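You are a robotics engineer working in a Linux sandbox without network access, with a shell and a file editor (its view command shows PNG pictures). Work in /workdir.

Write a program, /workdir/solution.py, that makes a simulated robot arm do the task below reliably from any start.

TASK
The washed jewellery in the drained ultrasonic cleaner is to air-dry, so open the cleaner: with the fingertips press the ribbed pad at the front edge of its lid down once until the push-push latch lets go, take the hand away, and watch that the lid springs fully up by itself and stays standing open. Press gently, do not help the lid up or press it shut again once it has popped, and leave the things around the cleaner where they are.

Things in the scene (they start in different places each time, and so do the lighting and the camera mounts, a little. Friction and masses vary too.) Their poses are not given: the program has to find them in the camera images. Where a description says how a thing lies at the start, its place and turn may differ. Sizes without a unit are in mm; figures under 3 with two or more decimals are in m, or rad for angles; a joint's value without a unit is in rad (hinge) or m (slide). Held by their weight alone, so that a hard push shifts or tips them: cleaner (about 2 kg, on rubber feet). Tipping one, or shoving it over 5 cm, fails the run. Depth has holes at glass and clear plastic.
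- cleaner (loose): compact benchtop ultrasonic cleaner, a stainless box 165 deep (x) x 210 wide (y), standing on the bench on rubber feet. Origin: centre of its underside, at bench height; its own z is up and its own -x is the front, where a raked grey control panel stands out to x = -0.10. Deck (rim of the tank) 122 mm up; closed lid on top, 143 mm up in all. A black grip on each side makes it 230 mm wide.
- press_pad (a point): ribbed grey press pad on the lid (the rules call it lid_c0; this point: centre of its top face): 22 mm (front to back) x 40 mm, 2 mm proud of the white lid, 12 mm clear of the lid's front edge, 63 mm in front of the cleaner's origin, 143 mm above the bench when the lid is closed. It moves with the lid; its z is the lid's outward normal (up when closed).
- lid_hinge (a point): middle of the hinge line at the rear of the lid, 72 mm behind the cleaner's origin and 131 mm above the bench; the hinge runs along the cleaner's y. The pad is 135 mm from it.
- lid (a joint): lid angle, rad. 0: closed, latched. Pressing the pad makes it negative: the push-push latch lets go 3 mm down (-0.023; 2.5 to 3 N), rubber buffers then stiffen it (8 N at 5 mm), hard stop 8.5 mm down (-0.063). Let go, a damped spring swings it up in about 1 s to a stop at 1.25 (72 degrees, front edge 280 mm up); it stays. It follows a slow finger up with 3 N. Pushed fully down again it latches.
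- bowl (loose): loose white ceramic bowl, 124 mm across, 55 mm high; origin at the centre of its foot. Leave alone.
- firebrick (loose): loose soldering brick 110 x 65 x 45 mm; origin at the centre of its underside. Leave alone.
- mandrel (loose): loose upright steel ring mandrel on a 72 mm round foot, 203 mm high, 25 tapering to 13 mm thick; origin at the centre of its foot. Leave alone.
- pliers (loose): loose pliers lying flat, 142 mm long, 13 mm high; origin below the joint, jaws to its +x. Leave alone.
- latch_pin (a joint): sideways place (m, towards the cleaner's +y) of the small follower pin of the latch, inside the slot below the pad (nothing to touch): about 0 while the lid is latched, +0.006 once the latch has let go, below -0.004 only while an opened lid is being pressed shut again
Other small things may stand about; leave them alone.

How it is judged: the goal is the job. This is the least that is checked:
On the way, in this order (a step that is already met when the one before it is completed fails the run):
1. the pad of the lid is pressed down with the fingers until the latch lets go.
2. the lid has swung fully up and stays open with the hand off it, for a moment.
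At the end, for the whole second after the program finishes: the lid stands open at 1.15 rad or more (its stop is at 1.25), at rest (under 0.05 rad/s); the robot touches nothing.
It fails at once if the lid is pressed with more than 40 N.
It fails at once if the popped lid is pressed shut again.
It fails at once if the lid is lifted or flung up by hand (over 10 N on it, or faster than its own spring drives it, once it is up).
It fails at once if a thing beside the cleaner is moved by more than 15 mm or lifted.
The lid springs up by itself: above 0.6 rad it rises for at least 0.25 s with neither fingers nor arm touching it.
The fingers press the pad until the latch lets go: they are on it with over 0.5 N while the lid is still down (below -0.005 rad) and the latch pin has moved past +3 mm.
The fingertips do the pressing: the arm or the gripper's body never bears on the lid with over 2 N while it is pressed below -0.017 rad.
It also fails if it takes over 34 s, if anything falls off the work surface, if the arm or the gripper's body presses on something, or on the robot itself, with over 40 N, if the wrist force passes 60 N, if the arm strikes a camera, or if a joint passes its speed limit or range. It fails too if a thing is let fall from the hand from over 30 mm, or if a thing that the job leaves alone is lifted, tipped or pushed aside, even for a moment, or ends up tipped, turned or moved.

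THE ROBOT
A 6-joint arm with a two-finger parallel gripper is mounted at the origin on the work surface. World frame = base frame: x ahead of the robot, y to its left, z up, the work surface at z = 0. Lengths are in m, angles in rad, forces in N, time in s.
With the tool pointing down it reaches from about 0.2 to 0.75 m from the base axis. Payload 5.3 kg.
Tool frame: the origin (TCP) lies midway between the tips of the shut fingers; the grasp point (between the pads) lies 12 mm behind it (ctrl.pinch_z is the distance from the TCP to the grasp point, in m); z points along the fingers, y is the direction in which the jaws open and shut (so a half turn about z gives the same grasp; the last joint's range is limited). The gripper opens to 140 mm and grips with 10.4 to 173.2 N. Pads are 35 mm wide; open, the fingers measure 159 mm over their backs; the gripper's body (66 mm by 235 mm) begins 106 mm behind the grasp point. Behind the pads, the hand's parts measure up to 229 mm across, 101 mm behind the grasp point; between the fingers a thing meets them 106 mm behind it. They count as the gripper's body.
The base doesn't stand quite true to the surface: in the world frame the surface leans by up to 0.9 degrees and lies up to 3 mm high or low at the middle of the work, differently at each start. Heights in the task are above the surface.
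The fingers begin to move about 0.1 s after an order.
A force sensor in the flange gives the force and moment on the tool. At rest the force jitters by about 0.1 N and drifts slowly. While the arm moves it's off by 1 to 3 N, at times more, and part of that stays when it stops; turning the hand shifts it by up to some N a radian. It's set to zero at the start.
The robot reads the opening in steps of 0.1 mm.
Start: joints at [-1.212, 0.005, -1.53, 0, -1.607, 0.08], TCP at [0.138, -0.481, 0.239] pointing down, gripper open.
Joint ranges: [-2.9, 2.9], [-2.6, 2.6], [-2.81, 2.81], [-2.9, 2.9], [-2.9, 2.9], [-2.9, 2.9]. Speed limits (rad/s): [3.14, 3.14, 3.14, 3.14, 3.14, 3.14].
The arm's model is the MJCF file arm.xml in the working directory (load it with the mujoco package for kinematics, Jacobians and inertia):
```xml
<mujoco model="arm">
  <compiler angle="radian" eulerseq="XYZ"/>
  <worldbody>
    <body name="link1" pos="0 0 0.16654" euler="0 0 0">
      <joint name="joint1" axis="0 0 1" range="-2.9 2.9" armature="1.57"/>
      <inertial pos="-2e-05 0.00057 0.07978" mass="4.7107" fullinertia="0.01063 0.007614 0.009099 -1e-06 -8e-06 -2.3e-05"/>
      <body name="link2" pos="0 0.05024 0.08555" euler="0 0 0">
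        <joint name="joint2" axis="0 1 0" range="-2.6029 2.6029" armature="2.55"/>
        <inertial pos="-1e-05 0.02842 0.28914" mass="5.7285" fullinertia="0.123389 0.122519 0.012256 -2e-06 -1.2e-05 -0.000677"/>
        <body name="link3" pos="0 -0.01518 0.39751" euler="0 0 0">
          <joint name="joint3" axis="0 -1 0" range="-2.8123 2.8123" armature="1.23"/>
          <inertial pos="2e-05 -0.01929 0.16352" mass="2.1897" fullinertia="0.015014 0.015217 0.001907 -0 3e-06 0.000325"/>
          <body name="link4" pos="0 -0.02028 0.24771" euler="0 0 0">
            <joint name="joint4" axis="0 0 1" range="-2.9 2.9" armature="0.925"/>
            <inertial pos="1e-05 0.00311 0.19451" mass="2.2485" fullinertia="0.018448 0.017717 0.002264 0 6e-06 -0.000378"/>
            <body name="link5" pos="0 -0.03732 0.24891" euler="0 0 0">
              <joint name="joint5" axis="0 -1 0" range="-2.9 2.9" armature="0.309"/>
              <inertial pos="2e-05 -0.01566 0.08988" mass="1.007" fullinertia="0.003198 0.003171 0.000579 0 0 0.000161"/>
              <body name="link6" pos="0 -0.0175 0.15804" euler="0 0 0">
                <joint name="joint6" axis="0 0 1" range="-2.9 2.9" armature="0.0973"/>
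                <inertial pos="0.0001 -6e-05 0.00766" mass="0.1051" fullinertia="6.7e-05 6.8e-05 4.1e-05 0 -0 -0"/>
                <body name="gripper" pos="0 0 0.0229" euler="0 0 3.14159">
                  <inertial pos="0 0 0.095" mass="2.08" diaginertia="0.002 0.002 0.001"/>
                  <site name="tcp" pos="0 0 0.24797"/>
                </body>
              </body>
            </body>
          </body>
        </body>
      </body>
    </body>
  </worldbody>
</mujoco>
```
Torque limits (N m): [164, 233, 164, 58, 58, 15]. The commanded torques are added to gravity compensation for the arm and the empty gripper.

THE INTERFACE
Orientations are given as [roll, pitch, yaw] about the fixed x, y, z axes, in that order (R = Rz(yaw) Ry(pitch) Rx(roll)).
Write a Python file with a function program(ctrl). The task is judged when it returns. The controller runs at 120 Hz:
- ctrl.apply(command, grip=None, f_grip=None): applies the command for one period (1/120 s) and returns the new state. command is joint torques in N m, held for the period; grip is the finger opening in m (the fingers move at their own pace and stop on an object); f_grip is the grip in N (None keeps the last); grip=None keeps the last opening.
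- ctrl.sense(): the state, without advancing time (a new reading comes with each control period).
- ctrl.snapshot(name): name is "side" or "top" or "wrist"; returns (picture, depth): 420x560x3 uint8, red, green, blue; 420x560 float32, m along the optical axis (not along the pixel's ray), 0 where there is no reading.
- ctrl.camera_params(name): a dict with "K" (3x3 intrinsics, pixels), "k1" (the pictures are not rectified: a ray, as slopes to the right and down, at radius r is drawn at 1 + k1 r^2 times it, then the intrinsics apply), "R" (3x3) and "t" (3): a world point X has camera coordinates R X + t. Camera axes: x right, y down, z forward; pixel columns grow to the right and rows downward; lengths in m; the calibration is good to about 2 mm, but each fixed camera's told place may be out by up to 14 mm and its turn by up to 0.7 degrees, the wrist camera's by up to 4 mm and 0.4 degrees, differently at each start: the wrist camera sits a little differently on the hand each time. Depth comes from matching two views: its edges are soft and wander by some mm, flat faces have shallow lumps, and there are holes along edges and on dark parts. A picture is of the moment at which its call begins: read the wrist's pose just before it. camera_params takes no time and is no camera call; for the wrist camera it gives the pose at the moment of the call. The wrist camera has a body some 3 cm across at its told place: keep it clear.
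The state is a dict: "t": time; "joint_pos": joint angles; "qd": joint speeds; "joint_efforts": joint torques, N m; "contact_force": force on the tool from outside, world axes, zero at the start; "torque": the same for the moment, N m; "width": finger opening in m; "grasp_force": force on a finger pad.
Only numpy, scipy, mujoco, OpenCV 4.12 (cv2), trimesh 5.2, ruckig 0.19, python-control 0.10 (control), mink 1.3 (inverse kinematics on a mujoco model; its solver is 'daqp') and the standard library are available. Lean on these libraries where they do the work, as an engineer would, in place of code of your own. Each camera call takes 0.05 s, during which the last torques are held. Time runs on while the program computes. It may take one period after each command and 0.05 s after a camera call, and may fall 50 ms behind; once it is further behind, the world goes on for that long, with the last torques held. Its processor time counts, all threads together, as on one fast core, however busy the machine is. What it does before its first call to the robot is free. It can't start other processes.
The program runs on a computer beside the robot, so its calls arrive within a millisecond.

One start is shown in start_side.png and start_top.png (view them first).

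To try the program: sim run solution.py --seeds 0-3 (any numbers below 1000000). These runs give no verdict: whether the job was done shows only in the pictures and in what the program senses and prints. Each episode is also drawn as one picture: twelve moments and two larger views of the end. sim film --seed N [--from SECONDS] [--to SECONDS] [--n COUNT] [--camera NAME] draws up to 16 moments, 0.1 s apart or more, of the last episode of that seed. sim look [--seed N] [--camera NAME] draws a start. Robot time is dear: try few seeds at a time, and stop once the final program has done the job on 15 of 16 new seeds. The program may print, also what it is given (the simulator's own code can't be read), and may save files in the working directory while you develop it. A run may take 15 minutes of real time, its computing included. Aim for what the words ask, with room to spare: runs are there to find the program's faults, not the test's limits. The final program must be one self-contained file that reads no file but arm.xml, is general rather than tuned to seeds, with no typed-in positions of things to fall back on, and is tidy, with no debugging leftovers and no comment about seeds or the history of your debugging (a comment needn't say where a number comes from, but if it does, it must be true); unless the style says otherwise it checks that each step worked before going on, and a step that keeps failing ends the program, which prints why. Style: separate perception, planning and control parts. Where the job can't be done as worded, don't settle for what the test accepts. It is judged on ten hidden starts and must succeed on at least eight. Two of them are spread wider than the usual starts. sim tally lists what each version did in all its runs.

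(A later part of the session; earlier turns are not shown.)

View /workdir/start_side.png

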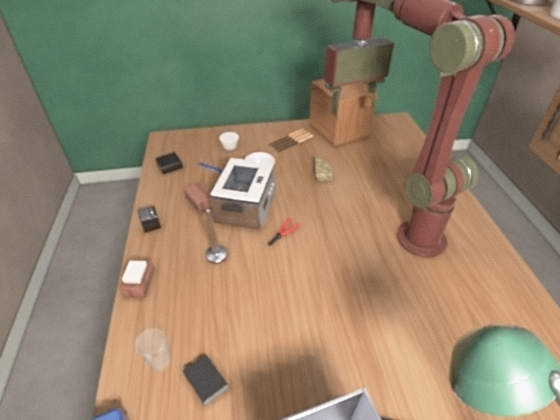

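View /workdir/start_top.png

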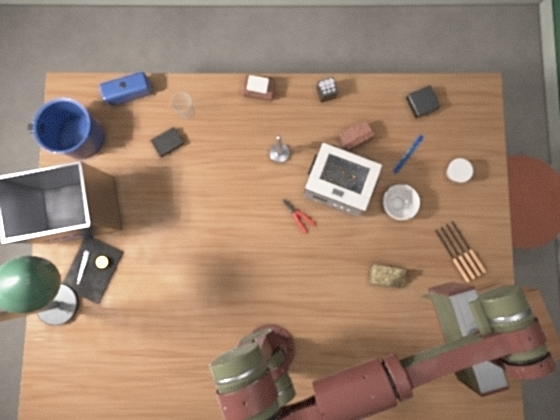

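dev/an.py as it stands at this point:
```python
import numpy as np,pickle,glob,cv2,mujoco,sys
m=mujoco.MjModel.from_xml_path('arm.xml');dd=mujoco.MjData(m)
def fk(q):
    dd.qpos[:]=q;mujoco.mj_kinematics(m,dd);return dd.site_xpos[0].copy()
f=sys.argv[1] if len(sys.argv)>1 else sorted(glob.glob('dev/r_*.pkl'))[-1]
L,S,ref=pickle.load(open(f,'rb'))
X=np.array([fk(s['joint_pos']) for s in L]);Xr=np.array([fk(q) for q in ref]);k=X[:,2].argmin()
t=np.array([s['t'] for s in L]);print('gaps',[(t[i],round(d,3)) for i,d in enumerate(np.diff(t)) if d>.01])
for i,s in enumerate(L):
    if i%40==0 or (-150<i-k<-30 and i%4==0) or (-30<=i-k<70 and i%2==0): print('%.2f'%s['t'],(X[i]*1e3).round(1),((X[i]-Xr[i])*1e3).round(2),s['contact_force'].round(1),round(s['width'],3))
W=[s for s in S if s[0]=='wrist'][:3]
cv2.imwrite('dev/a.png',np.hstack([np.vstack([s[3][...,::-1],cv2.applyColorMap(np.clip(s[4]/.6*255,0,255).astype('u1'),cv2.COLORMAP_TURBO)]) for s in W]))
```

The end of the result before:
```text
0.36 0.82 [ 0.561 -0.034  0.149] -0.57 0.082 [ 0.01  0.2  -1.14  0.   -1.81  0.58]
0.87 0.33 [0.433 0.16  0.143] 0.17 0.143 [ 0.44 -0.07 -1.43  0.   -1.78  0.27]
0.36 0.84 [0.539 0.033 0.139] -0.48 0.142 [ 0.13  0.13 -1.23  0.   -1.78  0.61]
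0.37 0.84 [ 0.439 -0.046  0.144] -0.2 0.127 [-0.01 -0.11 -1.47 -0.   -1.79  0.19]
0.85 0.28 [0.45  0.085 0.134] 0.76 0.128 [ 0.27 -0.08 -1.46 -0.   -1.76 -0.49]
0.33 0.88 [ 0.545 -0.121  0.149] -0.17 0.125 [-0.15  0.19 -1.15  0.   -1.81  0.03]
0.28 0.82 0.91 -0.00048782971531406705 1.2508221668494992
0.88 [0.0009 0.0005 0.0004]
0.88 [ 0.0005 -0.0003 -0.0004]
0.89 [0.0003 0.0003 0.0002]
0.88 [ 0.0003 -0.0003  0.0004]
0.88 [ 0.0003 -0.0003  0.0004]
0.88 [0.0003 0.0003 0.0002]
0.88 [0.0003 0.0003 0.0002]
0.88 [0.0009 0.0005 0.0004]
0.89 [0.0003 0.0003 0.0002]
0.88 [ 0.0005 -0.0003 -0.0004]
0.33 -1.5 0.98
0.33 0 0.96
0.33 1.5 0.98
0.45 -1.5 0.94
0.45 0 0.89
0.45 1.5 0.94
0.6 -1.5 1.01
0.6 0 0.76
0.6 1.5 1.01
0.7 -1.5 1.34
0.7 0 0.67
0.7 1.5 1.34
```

```bash
cd /workdir; cat solution.py dev/wrap.py > dev/logged.py; sim run dev/logged.py --seeds 1-3; sim film --seed 1 --from 9.0 --to 11.2 --n 16 --camera wrist
```

```text
seed 1: ran (14.91 s)
  peaks (forces smoothed over 0.04 s; joint_speed as a share of its limit): {'wrist_N': 9.06, 'joint_speed': 0.3}
  printed:
    match 0.85 [0.4493 0.0844 0.1343] 44
    match 0.37 [0.5356 0.1446 0.1343] -136
    match 0.89 [0.4559 0.0659 0.1448] 44
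    Pressed with 7 N, 5.5 mm below the pad as seen.
    Done: the lid stands open at 1.26 rad.
    /workdir/dev/r_1799214270074719.pkl
seed 2: ran (14.25 s)
  peaks (forces smoothed over 0.04 s; joint_speed as a share of its limit): {'wrist_N': 8.16, 'joint_speed': 0.28}
  printed:
    match 0.33 [ 0.6494 -0.1274  0.1488] 170
    match 0.88 [ 0.5449 -0.1208  0.1488] -10
    match 0.89 [ 0.5301 -0.1242  0.1411] -10
    Pressed with 7 N, 3.8 mm below the pad as seen.
    Done: the lid stands open at 1.25 rad.
    /workdir/dev/r_1799214269009571.pkl
seed 3: ran (14.47 s)
  peaks (forces smoothed over 0.04 s; joint_speed as a share of its limit): {'wrist_N': 8.7, 'joint_speed': 0.31}
  printed:
    match 0.34 [ 0.5389 -0.076   0.1442] 170
    match 0.84 [ 0.4387 -0.0455  0.1442] -10
    match 0.86 [ 0.4374 -0.0361  0.1407] -10
    Pressed with 7 N, 5.0 mm below the pad as seen.
    Done: the lid stands open at 1.25 rad.
    /workdir/dev/r_1799214269316040.pkl
seed 1 drawn, picture: /workdir/pics/film_14_1.png
seed 2 drawn, picture: /workdir/pics/film_14_2.png
seed 3 drawn, picture: /workdir/pics/film_14_3.png
3 run
picture: /workdir/pics/part_1_1.png
```

View /workdir/pics/part_1_1.png

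```bash
cd /workdir; python dev/an.py dev/r_1799214269009571.pkl | awk '$1>8.3 && $1<9.7'; sim film --seed 2 --from 9.0 --to 10.2 --n 12 --camera side
```

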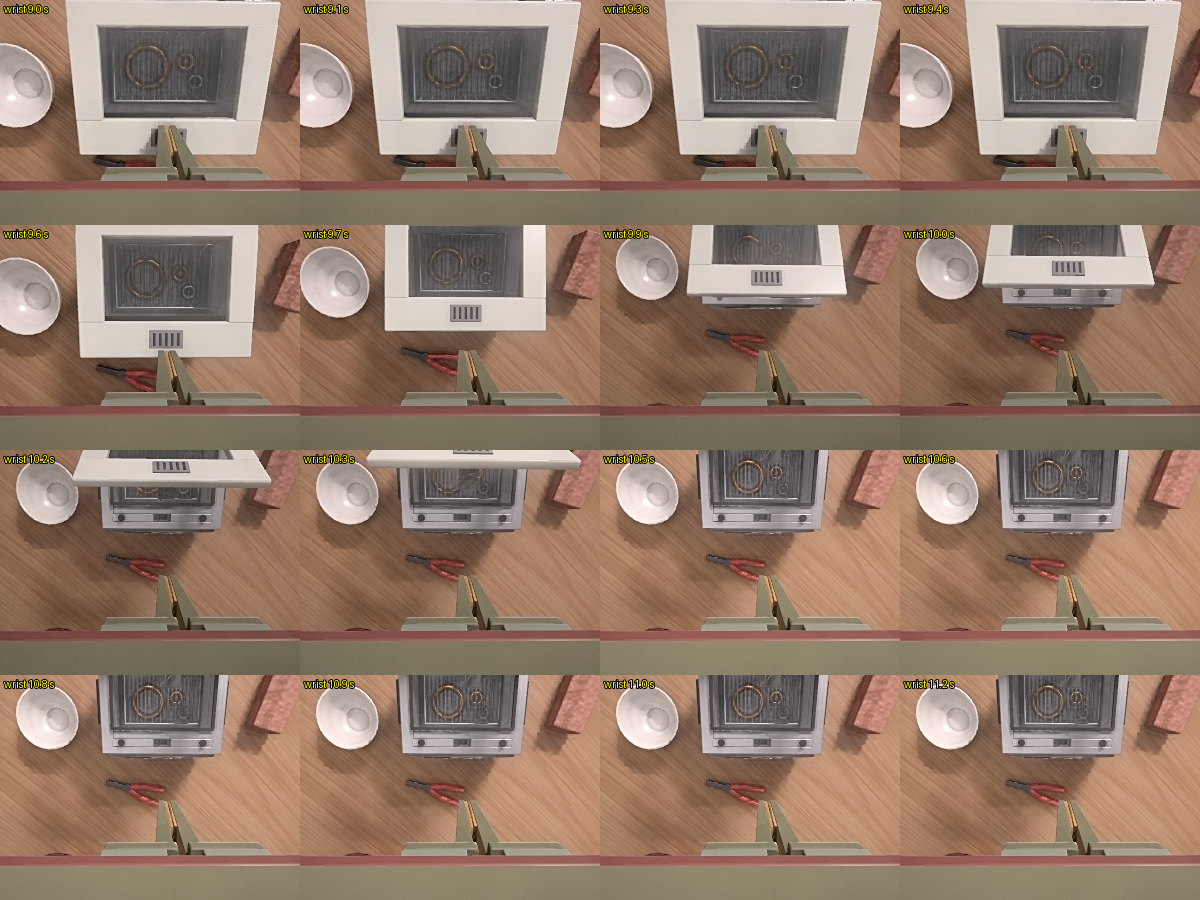

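```text
8.31 [ 530.1 -124.   138.5] [-0.03  0.17  1.39] [-1.4  3.2  3.4] 0.0
8.32 [ 530.  -124.   138.4] [-0.05  0.18  1.4 ] [-1.4  3.   4. ] 0.0
8.34 [ 530.  -124.   138.3] [-0.06  0.18  1.42] [-1.4  2.9  3.9] 0.0
8.36 [ 530.  -124.   138.2] [-0.06  0.18  1.48] [-1.8  2.9  4.7] 0.0
8.38 [ 530.  -124.   138.1] [-0.07  0.18  1.5 ] [-1.6  3.   4.9] 0.0
8.39 [ 530. -124.  138.] [-0.08  0.18  1.53] [-1.2  3.   5. ] 0.0
8.41 [ 530.  -124.   137.9] [-0.07  0.19  1.59] [-1.3  3.   5.7] 0.0
8.43 [ 530.  -124.   137.8] [-0.07  0.18  1.64] [-1.3  2.9  5.9] 0.0
8.44 [ 530.  -124.   137.7] [-0.09  0.19  1.7 ] [-1.1  2.7  6. ] 0.0
8.46 [ 530.  -124.   137.7] [-0.09  0.18  1.76] [-0.8  3.   6.2] 0.0
8.47 [ 530.  -124.   137.6] [-0.1  0.2  1.8] [-0.9  2.8  6.8] 0.0
8.49 [ 530.  -124.   137.5] [-0.1   0.19  1.83] [-0.9  2.7  6.7] 0.0
8.51 [ 530.  -124.   137.4] [-0.1   0.18  1.88] [-1.4  2.9  7. ] 0.0
8.53 [ 530.  -124.   137.3] [-0.11  0.2   1.91] [-1.2  3.   7.6] 0.0
8.54 [ 530.  -124.   137.2] [-0.14  0.21  1.86] [-1.4  3.1  7. ] 0.0
8.56 [ 530.  -124.   137.2] [-0.12  0.2   1.85] [-1.5  2.9  6.9] 0.0
8.57 [ 530.  -124.   137.2] [-0.12  0.19  1.88] [-2.1  3.1  7.8] 0.0
8.59 [ 530.  -124.   137.2] [-0.12  0.19  1.87] [-1.7  2.9  7.5] 0.0
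8.61 [ 530.  -124.   137.2] [-0.12  0.19  1.87] [-1.8  2.8  7. ] 0.0
8.62 [ 530.  -124.   137.2] [-0.11  0.18  1.88] [-1.9  2.9  8. ] 0.0
8.64 [ 530.  -124.   137.2] [-0.11  0.19  1.89] [-1.9  2.6  7.9] 0.0
8.66 [ 530.  -124.   137.2] [-0.11  0.18  1.88] [-1.8  3.   7.3] 0.0
8.68 [ 530.  -124.   137.2] [-0.12  0.19  1.87] [-1.8  3.2  7.8] 0.0
8.69 [ 530.  -124.   137.2] [-0.12  0.18  1.87] [-2.2  2.9  7.8] 0.0
8.71 [ 530.  -124.   137.2] [-0.12  0.18  1.87] [-1.9  2.9  7.3] 0.0
8.72 [ 530.  -124.   137.2] [-0.12  0.17  1.88] [-1.8  3.   7.4] 0.0
8.74 [ 530.  -124.   137.2] [-0.11  0.19  1.87] [-1.9  3.1  7.6] 0.0
8.76 [ 530.  -124.   137.2] [-0.06  0.18  1.79] [-1.9  3.1  7.5] 0.0
8.78 [ 530.  -124.   137.2] [0.11 0.15 1.45] [-1.9  2.9  7.6] 0.0
8.79 [ 530.  -124.   137.3] [0.48 0.09 0.77] [0.3 2.2 3.8] 0.0
8.81 [ 530.  -124.   137.9] [ 1.24 -0.03  0.09] [-1.3  1.8 -2.8] 0.0
8.82 [ 530.1 -124.   139.4] [ 2.33 -0.24 -0.43] [ 3.6  1.  -7.2] 0.0
8.84 [ 529.6 -123.9  141.8] [ 3.29 -0.42 -0.78] [ 4.1  0.5 -6.4] 0.0
8.86 [ 528.4 -123.8  145.1] [ 3.92 -0.57 -0.99] [ 4.7  0.4 -7.8] 0.0
8.88 [ 526.3 -123.4  149.2] [ 4.14 -0.65 -1.08] [ 5.7  0.4 -7.5] 0.0
8.89 [ 523.6 -123.   154.1] [ 3.96 -0.68 -1.15] [ 3.9  0.8 -5.7] 0.0
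8.91 [ 520.2 -122.5  159.6] [ 3.55 -0.69 -1.22] [ 0.8  1.5 -5.3] 0.0
8.93 [ 516.5 -121.9  165.8] [ 3.12 -0.69 -1.17] [ 0.2  2.6 -5.2] 0.0
8.94 [ 512.8 -121.3  172.3] [ 2.71 -0.7  -1.05] [-1.   2.1 -3.5] 0.0
8.96 [ 509.  -120.7  179.1] [ 2.41 -0.73 -0.85] [-1.9  1.2 -2. ] 0.0
8.97 [ 505.2 -120.1  185.9] [ 2.09 -0.77 -0.67] [ 0.3  1.1 -0.9] 0.0
8.99 [ 501.4 -119.5  192.7] [ 1.78 -0.79 -0.46] [-2.7  1.3  0.1] 0.0
9.01 [ 497.6 -118.9  199.5] [ 1.49 -0.82 -0.23] [-2.7  2.5 -0.5] 0.0
9.03 [ 493.8 -118.3  206.4] [ 1.2  -0.84  0.01] [-1.2  0.2 -1.7] 0.0
9.04 [ 490.1 -117.7  213.2] [ 0.9  -0.88  0.23] [-0.3  1.6  0.2] 0.0
9.06 [ 486.3 -117.1  220.1] [ 0.63 -0.93  0.45] [0.2 0.5 0.6] 0.0
9.07 [ 482.6 -116.5  226.8] [ 0.39 -0.95  0.62] [-1.5  0.9 -0.1] 0.0
9.09 [ 479.  -116.   233.5] [ 0.23 -1.02  0.78] [-2.   1.   1.6] 0.0
9.11 [ 475.6 -115.5  239.8] [ 0.12 -1.08  0.85] [-3.1  1.1  2.5] 0.0
9.12 [ 472.6 -115.   245.5] [ 0.08 -1.15  0.84] [-1.8  0.1  4.1] 0.0
9.44 [ 460.9 -112.3  264.9] [-0.34 -0.52 -1.14] [ 0.4  2.  -0.8] 0.0
picture: /workdir/pics/part_2_2.png
```

```bash
cd /workdir; sim run solution.py --seeds 100-107
```

```text
seed 100: ran (14.82 s)
  peaks (forces smoothed over 0.04 s; joint_speed as a share of its limit): {'wrist_N': 8.72, 'joint_speed': 0.29}
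  printed:
    Pressed with 7 N, 5.2 mm below the pad as seen.
    Done: the lid stands open at 1.25 rad.
seed 101: ran (14.54 s)
  peaks (forces smoothed over 0.04 s; joint_speed as a share of its limit): {'wrist_N': 8.79, 'joint_speed': 0.27}
  printed:
    Pressed with 7 N, 4.1 mm below the pad as seen.
    Done: the lid stands open at 1.24 rad.
seed 102: ran (14.32 s)
  peaks (forces smoothed over 0.04 s; joint_speed as a share of its limit): {'wrist_N': 8.48, 'joint_speed': 0.31}
  printed:
    Pressed with 7 N, 2.3 mm below the pad as seen.
    Done: the lid stands open at 1.24 rad.
seed 103: ran (14.46 s)
  peaks (forces smoothed over 0.04 s; joint_speed as a share of its limit): {'wrist_N': 8.99, 'joint_speed': 0.29}
  printed:
    Pressed with 7 N, 6.4 mm below the pad as seen.
    Done: the lid stands open at 1.24 rad.
seed 104: ran (15.07 s)
  peaks (forces smoothed over 0.04 s; joint_speed as a share of its limit): {'wrist_N': 9.02, 'joint_speed': 0.29}
  printed:
    Pressed with 7 N, 4.4 mm below the pad as seen.
    Done: the lid stands open at 1.26 rad.
seed 105: ran (15.25 s)
  peaks (forces smoothed over 0.04 s; joint_speed as a share of its limit): {'wrist_N': 8.97, 'joint_speed': 0.28}
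  printed:
    Pressed with 7 N, 6.0 mm below the pad as seen.
    Done: the lid stands open at 1.24 rad.
seed 106: ran (14.38 s)
  peaks (forces smoothed over 0.04 s; joint_speed as a share of its limit): {'wrist_N': 8.35, 'joint_speed': 0.28}
  printed:
    Pressed with 7 N, 7.9 mm below the pad as seen.
    Done: the lid stands open at 1.24 rad.
seed 107: ran (14.42 s)
  peaks (forces smoothed over 0.04 s; joint_speed as a share of its limit): {'wrist_N': 9.06, 'joint_speed': 0.29}
  printed:
    Pressed with 7 N, 2.8 mm below the pad as seen.
    Done: the lid stands open at 1.25 rad.
seed 100 drawn, picture: /workdir/pics/film_22_100.png
seed 101 drawn, picture: /workdir/pics/film_22_101.png
seed 102 drawn, picture: /workdir/pics/film_22_102.png
seed 103 drawn, picture: /workdir/pics/film_22_103.png
seed 104 drawn, picture: /workdir/pics/film_22_104.png
seed 105 drawn, picture: /workdir/pics/film_22_105.png
seed 106 drawn, picture: /workdir/pics/film_22_106.png
seed 107 drawn, picture: /workdir/pics/film_22_107.png
8 run
```

```bash
cd /workdir; sim run solution.py --seeds 108-115; python - <<'E'
import cv2,glob,numpy as np
T=[]
for s in range(100,116):
    im=cv2.imread(sorted(glob.glob('pics/film_*_%d.png'%s))[-1])
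    T.append(np.hstack([np.vstack([im[:225,:300],im[450:675,900:]]),im[675:1125,:600]]))
for k in range(2):
    cv2.imwrite('dev/m%d.png'%k,np.vstack([np.hstack(T[8*k+2*i:8*k+2*i+2]) for i in range(4)]))
E
sim tally; cat solution.py | sed -n 125,185p
```

View /workdir/dev/m0.png

View /workdir/dev/m1.png

```text
seed 108: ran (14.69 s)
  peaks (forces smoothed over 0.04 s; joint_speed as a share of its limit): {'wrist_N': 8.4, 'joint_speed': 0.28}
  printed:
    Pressed with 7 N, 3.3 mm below the pad as seen.
    Done: the lid stands open at 1.24 rad.
seed 109: ran (15.31 s)
  peaks (forces smoothed over 0.04 s; joint_speed as a share of its limit): {'wrist_N': 9.03, 'joint_speed': 0.26}
  printed:
    Pressed with 7 N, 5.3 mm below the pad as seen.
    Done: the lid stands open at 1.24 rad.
seed 110: ran (14.67 s)
  peaks (forces smoothed over 0.04 s; joint_speed as a share of its limit): {'wrist_N': 8.09, 'joint_speed': 0.28}
  printed:
    Pressed with 7 N, 5.0 mm below the pad as seen.
    Done: the lid stands open at 1.24 rad.
seed 111: ran (14.7 s)
  peaks (forces smoothed over 0.04 s; joint_speed as a share of its limit): {'wrist_N': 9.15, 'joint_speed': 0.29}
  printed:
    Pressed with 7 N, 5.2 mm below the pad as seen.
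    Done: the lid stands open at 1.25 rad.
seed 112: ran (15.62 s)
  peaks (forces smoothed over 0.04 s; joint_speed as a share of its limit): {'wrist_N': 9.4, 'joint_speed': 0.27}
  printed:
    Pressed with 7 N, 6.1 mm below the pad as seen.
    Done: the lid stands open at 1.24 rad.
seed 113: ran (14.28 s)
  peaks (forces smoothed over 0.04 s; joint_speed as a share of its limit): {'wrist_N': 8.05, 'joint_speed': 0.28}
  printed:
    Pressed with 7 N, 6.1 mm below the pad as seen.
    Done: the lid stands open at 1.25 rad.
seed 114: ran (13.91 s)
  peaks (forces smoothed over 0.04 s; joint_speed as a share of its limit): {'wrist_N': 8.74, 'joint_speed': 0.3}
  printed:
    Pressed with 7 N, 3.2 mm below the pad as seen.
    Done: the lid stands open at 1.24 rad.
seed 115: ran (14.34 s)
  peaks (forces smoothed over 0.04 s; joint_speed as a share of its limit): {'wrist_N': 8.29, 'joint_speed': 0.3}
  printed:
    Pressed with 7 N, 1.0 mm below the pad as seen.
    Done: the lid stands open at 1.24 rad.
seed 108 drawn, picture: /workdir/pics/film_30_108.png
seed 109 drawn, picture: /workdir/pics/film_30_109.png
seed 110 drawn, picture: /workdir/pics/film_30_110.png
seed 111 drawn, picture: /workdir/pics/film_30_111.png
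seed 112 drawn, picture: /workdir/pics/film_30_112.png
seed 113 drawn, picture: /workdir/pics/film_30_113.png
seed 114 drawn, picture: /workdir/pics/film_30_114.png
seed 115 drawn, picture: /workdir/pics/film_30_115.png
8 run
version 1, dev/grab.py: 6 runs, on seeds 0-5; peak wrist force 1 N, highest fall 0 mm, largest shift of a thing to be left alone 0 mm
version 2, dev/logged.py: 1 runs, on seeds 0; peak wrist force 10 N, highest fall 0 mm, largest shift of a thing to be left alone 0 mm
version 3, dev/logged.py: 4 runs, on seeds 1-4; peak wrist force 1 N, highest fall 0 mm, largest shift of a thing to be left alone 0 mm
version 4, dev/logged.py: 3 runs, on seeds 1-3; peak wrist force 9 N, highest fall 0 mm, largest shift of a thing to be left alone 0 mm
version 5, solution.py as it stands: 16 runs, on seeds 100-115; peak wrist force 9 N, highest fall 0 mm, largest shift of a thing to be left alone 0 mm
            continue
        short_side = np.radians(degrees + (90 if size[0] > size[1] else 0))
        middle = np.array([*centre, np.median(lid[:, 2]) + PAD_PROUD])
        for yaw in (short_side, short_side - np.pi):
            pad = middle - PAD_TO_LID_CENTRE * np.array([np.cos(yaw), np.sin(yaw), 0.0])
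            matches.append(match_pad(view, Cleaner(pad, yaw), reach=0.015))
    if not matches:
        raise StepFailed("nothing of the closed lid's size and height is in the top view")
    score, cleaner = max(matches, key=lambda match: match[0])
    if score < MIN_PAD_SCORE:
        raise StepFailed(f"no press pad in the top view (best match {score:.2f})")
    return cleaner


def refine_cleaner(view, guess):
    """Measure the pad's height and place again in a close view of the closed lid."""
    points, valid = view.cloud(step=3)
    local = guess.to_local(points[valid])
    on_lid = np.all(np.abs(local - [0.02, 0.0, 0.0]) < [0.04, 0.09, 0.035], axis=1)
    if on_lid.sum() < 200:
        raise StepFailed("the closed lid is not in the wrist view")
    rise = np.median(local[on_lid, 2]) + PAD_PROUD
    score, cleaner = match_pad(view, Cleaner(guess.pad + rise * UP, guess.yaw), reach=0.045)
    if score < MIN_PAD_SCORE:
        raise StepFailed(f"no press pad in the wrist view (best match {score:.2f})")
    return cleaner


def lid_angle(view, cleaner):
    """Angle of the lid, from the top face of its front rail on either side of the pad."""
    points, valid = view.cloud(step=2)
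    x, y, z = (cleaner.to_local(points[valid]) - HINGE).T
    radius = np.hypot(x, z)
    on_arc = (radius > 0.115) & (radius < 0.15) & (np.abs(y) > 0.025) & (np.abs(y) < 0.09)
    angles = np.arctan2(z, -x)[on_arc] - np.arcsin(LID_TOP_ABOVE_HINGE / radius[on_arc])
    angles = angles[(angles > -0.07) & (angles < 1.5)]  # the deck lies below this range
    if len(angles) < 50:
        raise StepFailed("the lid is not in the wrist view")
    return np.median(angles)


# ------------------------------------------------------------------ planning

@dataclass
class Pace:
    """Limits of a move."""
    speed: float
    acceleration: float
    jerk: float


SWING = Pace(0.9, 2.0, 10.0)
TRAVEL = Pace(0.2, 0.8, 5.0)
CREEP = Pace(0.008, 0.1, 2.0)
WITHDRAW = Pace(0.45, 3.0, 40.0)

TRANSIT_HEIGHT = 0.32

# Places of the fingertips in the cleaner's local coordinates.
LOOK = np.array([0.0, 0.0, 0.18])      # outside the lid's sweep; the camera sees it shut or open
HOVER = np.array([0.0, 0.0, 0.015])
```

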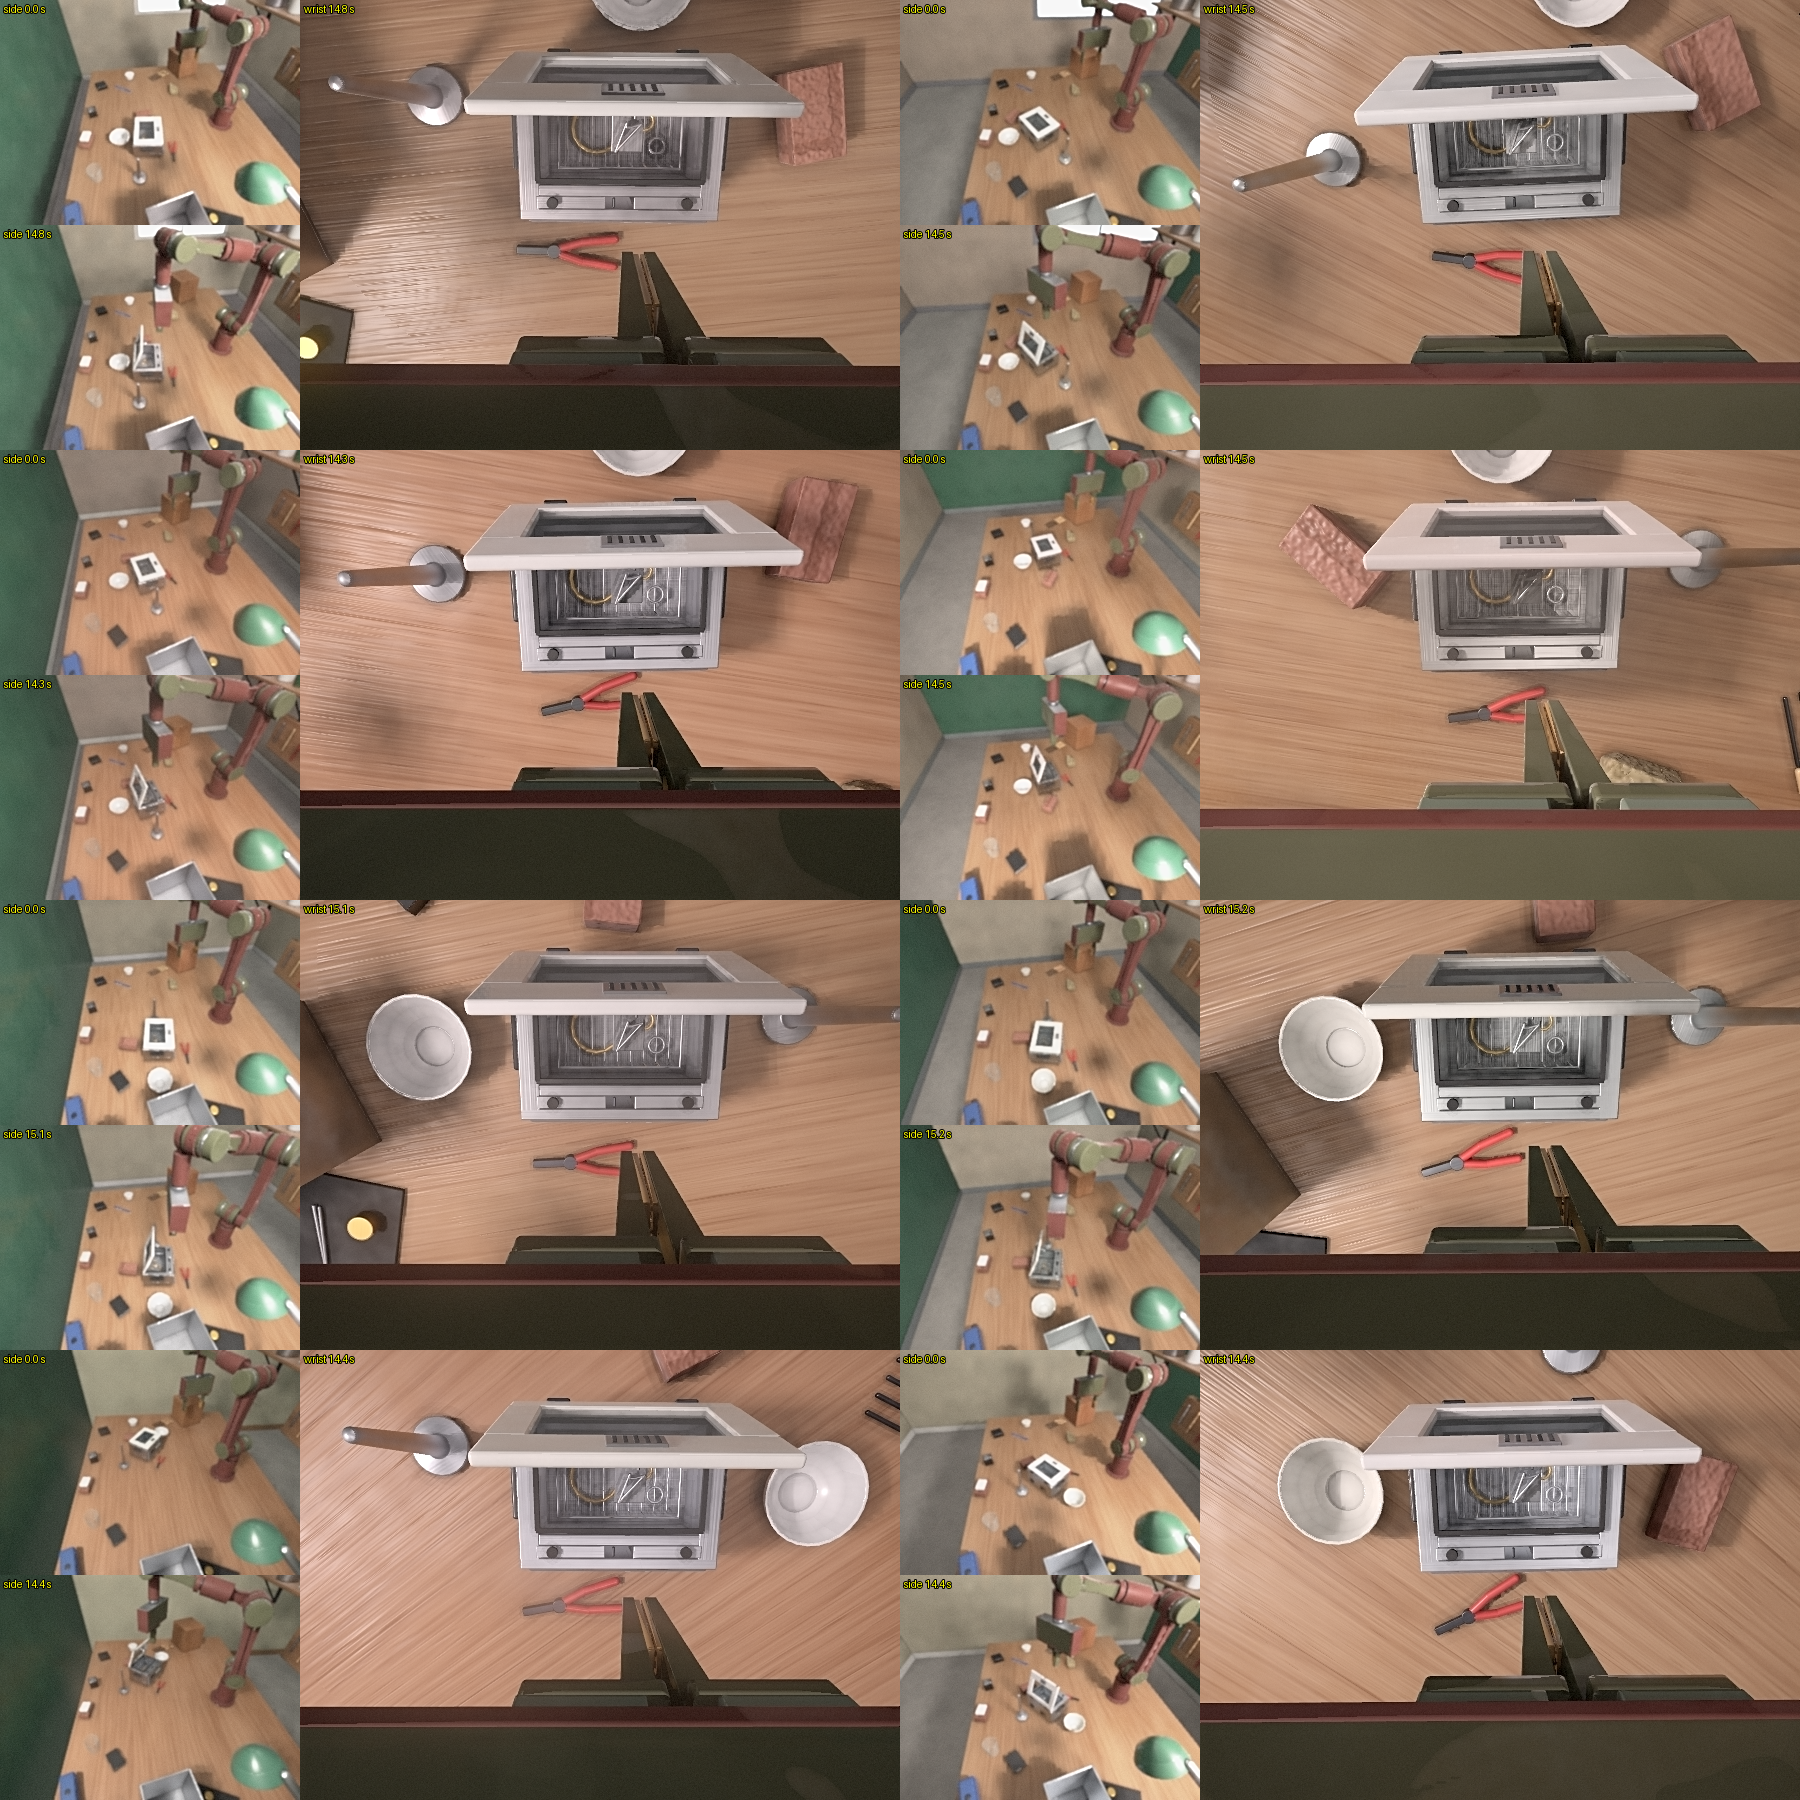

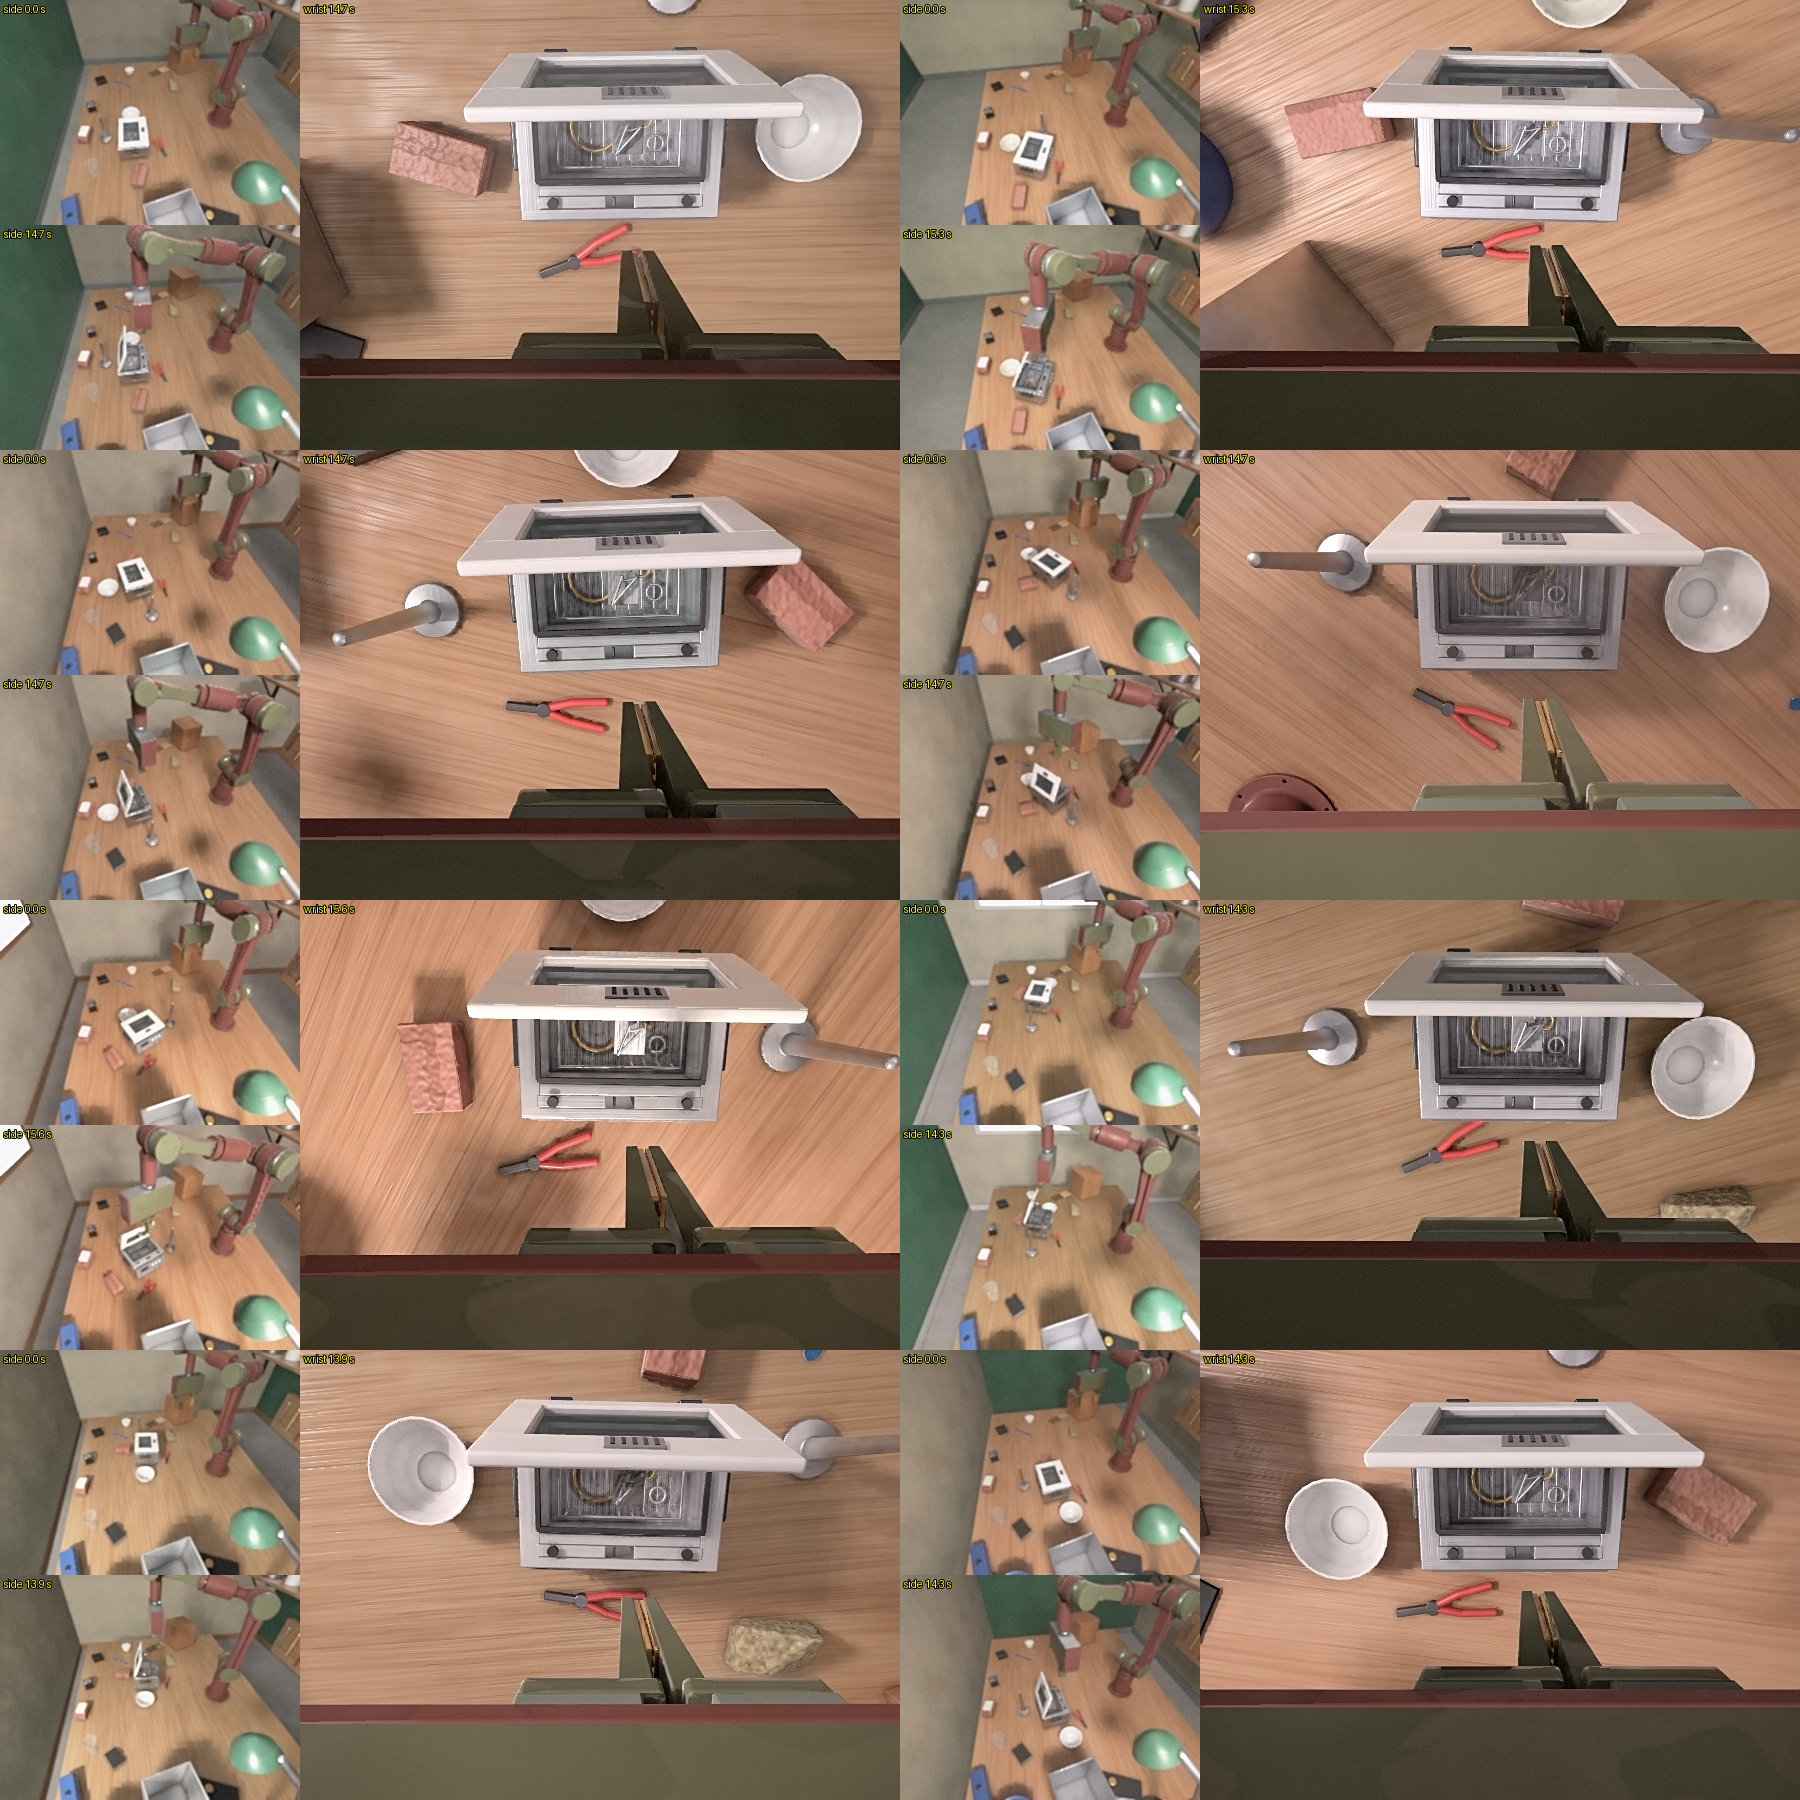

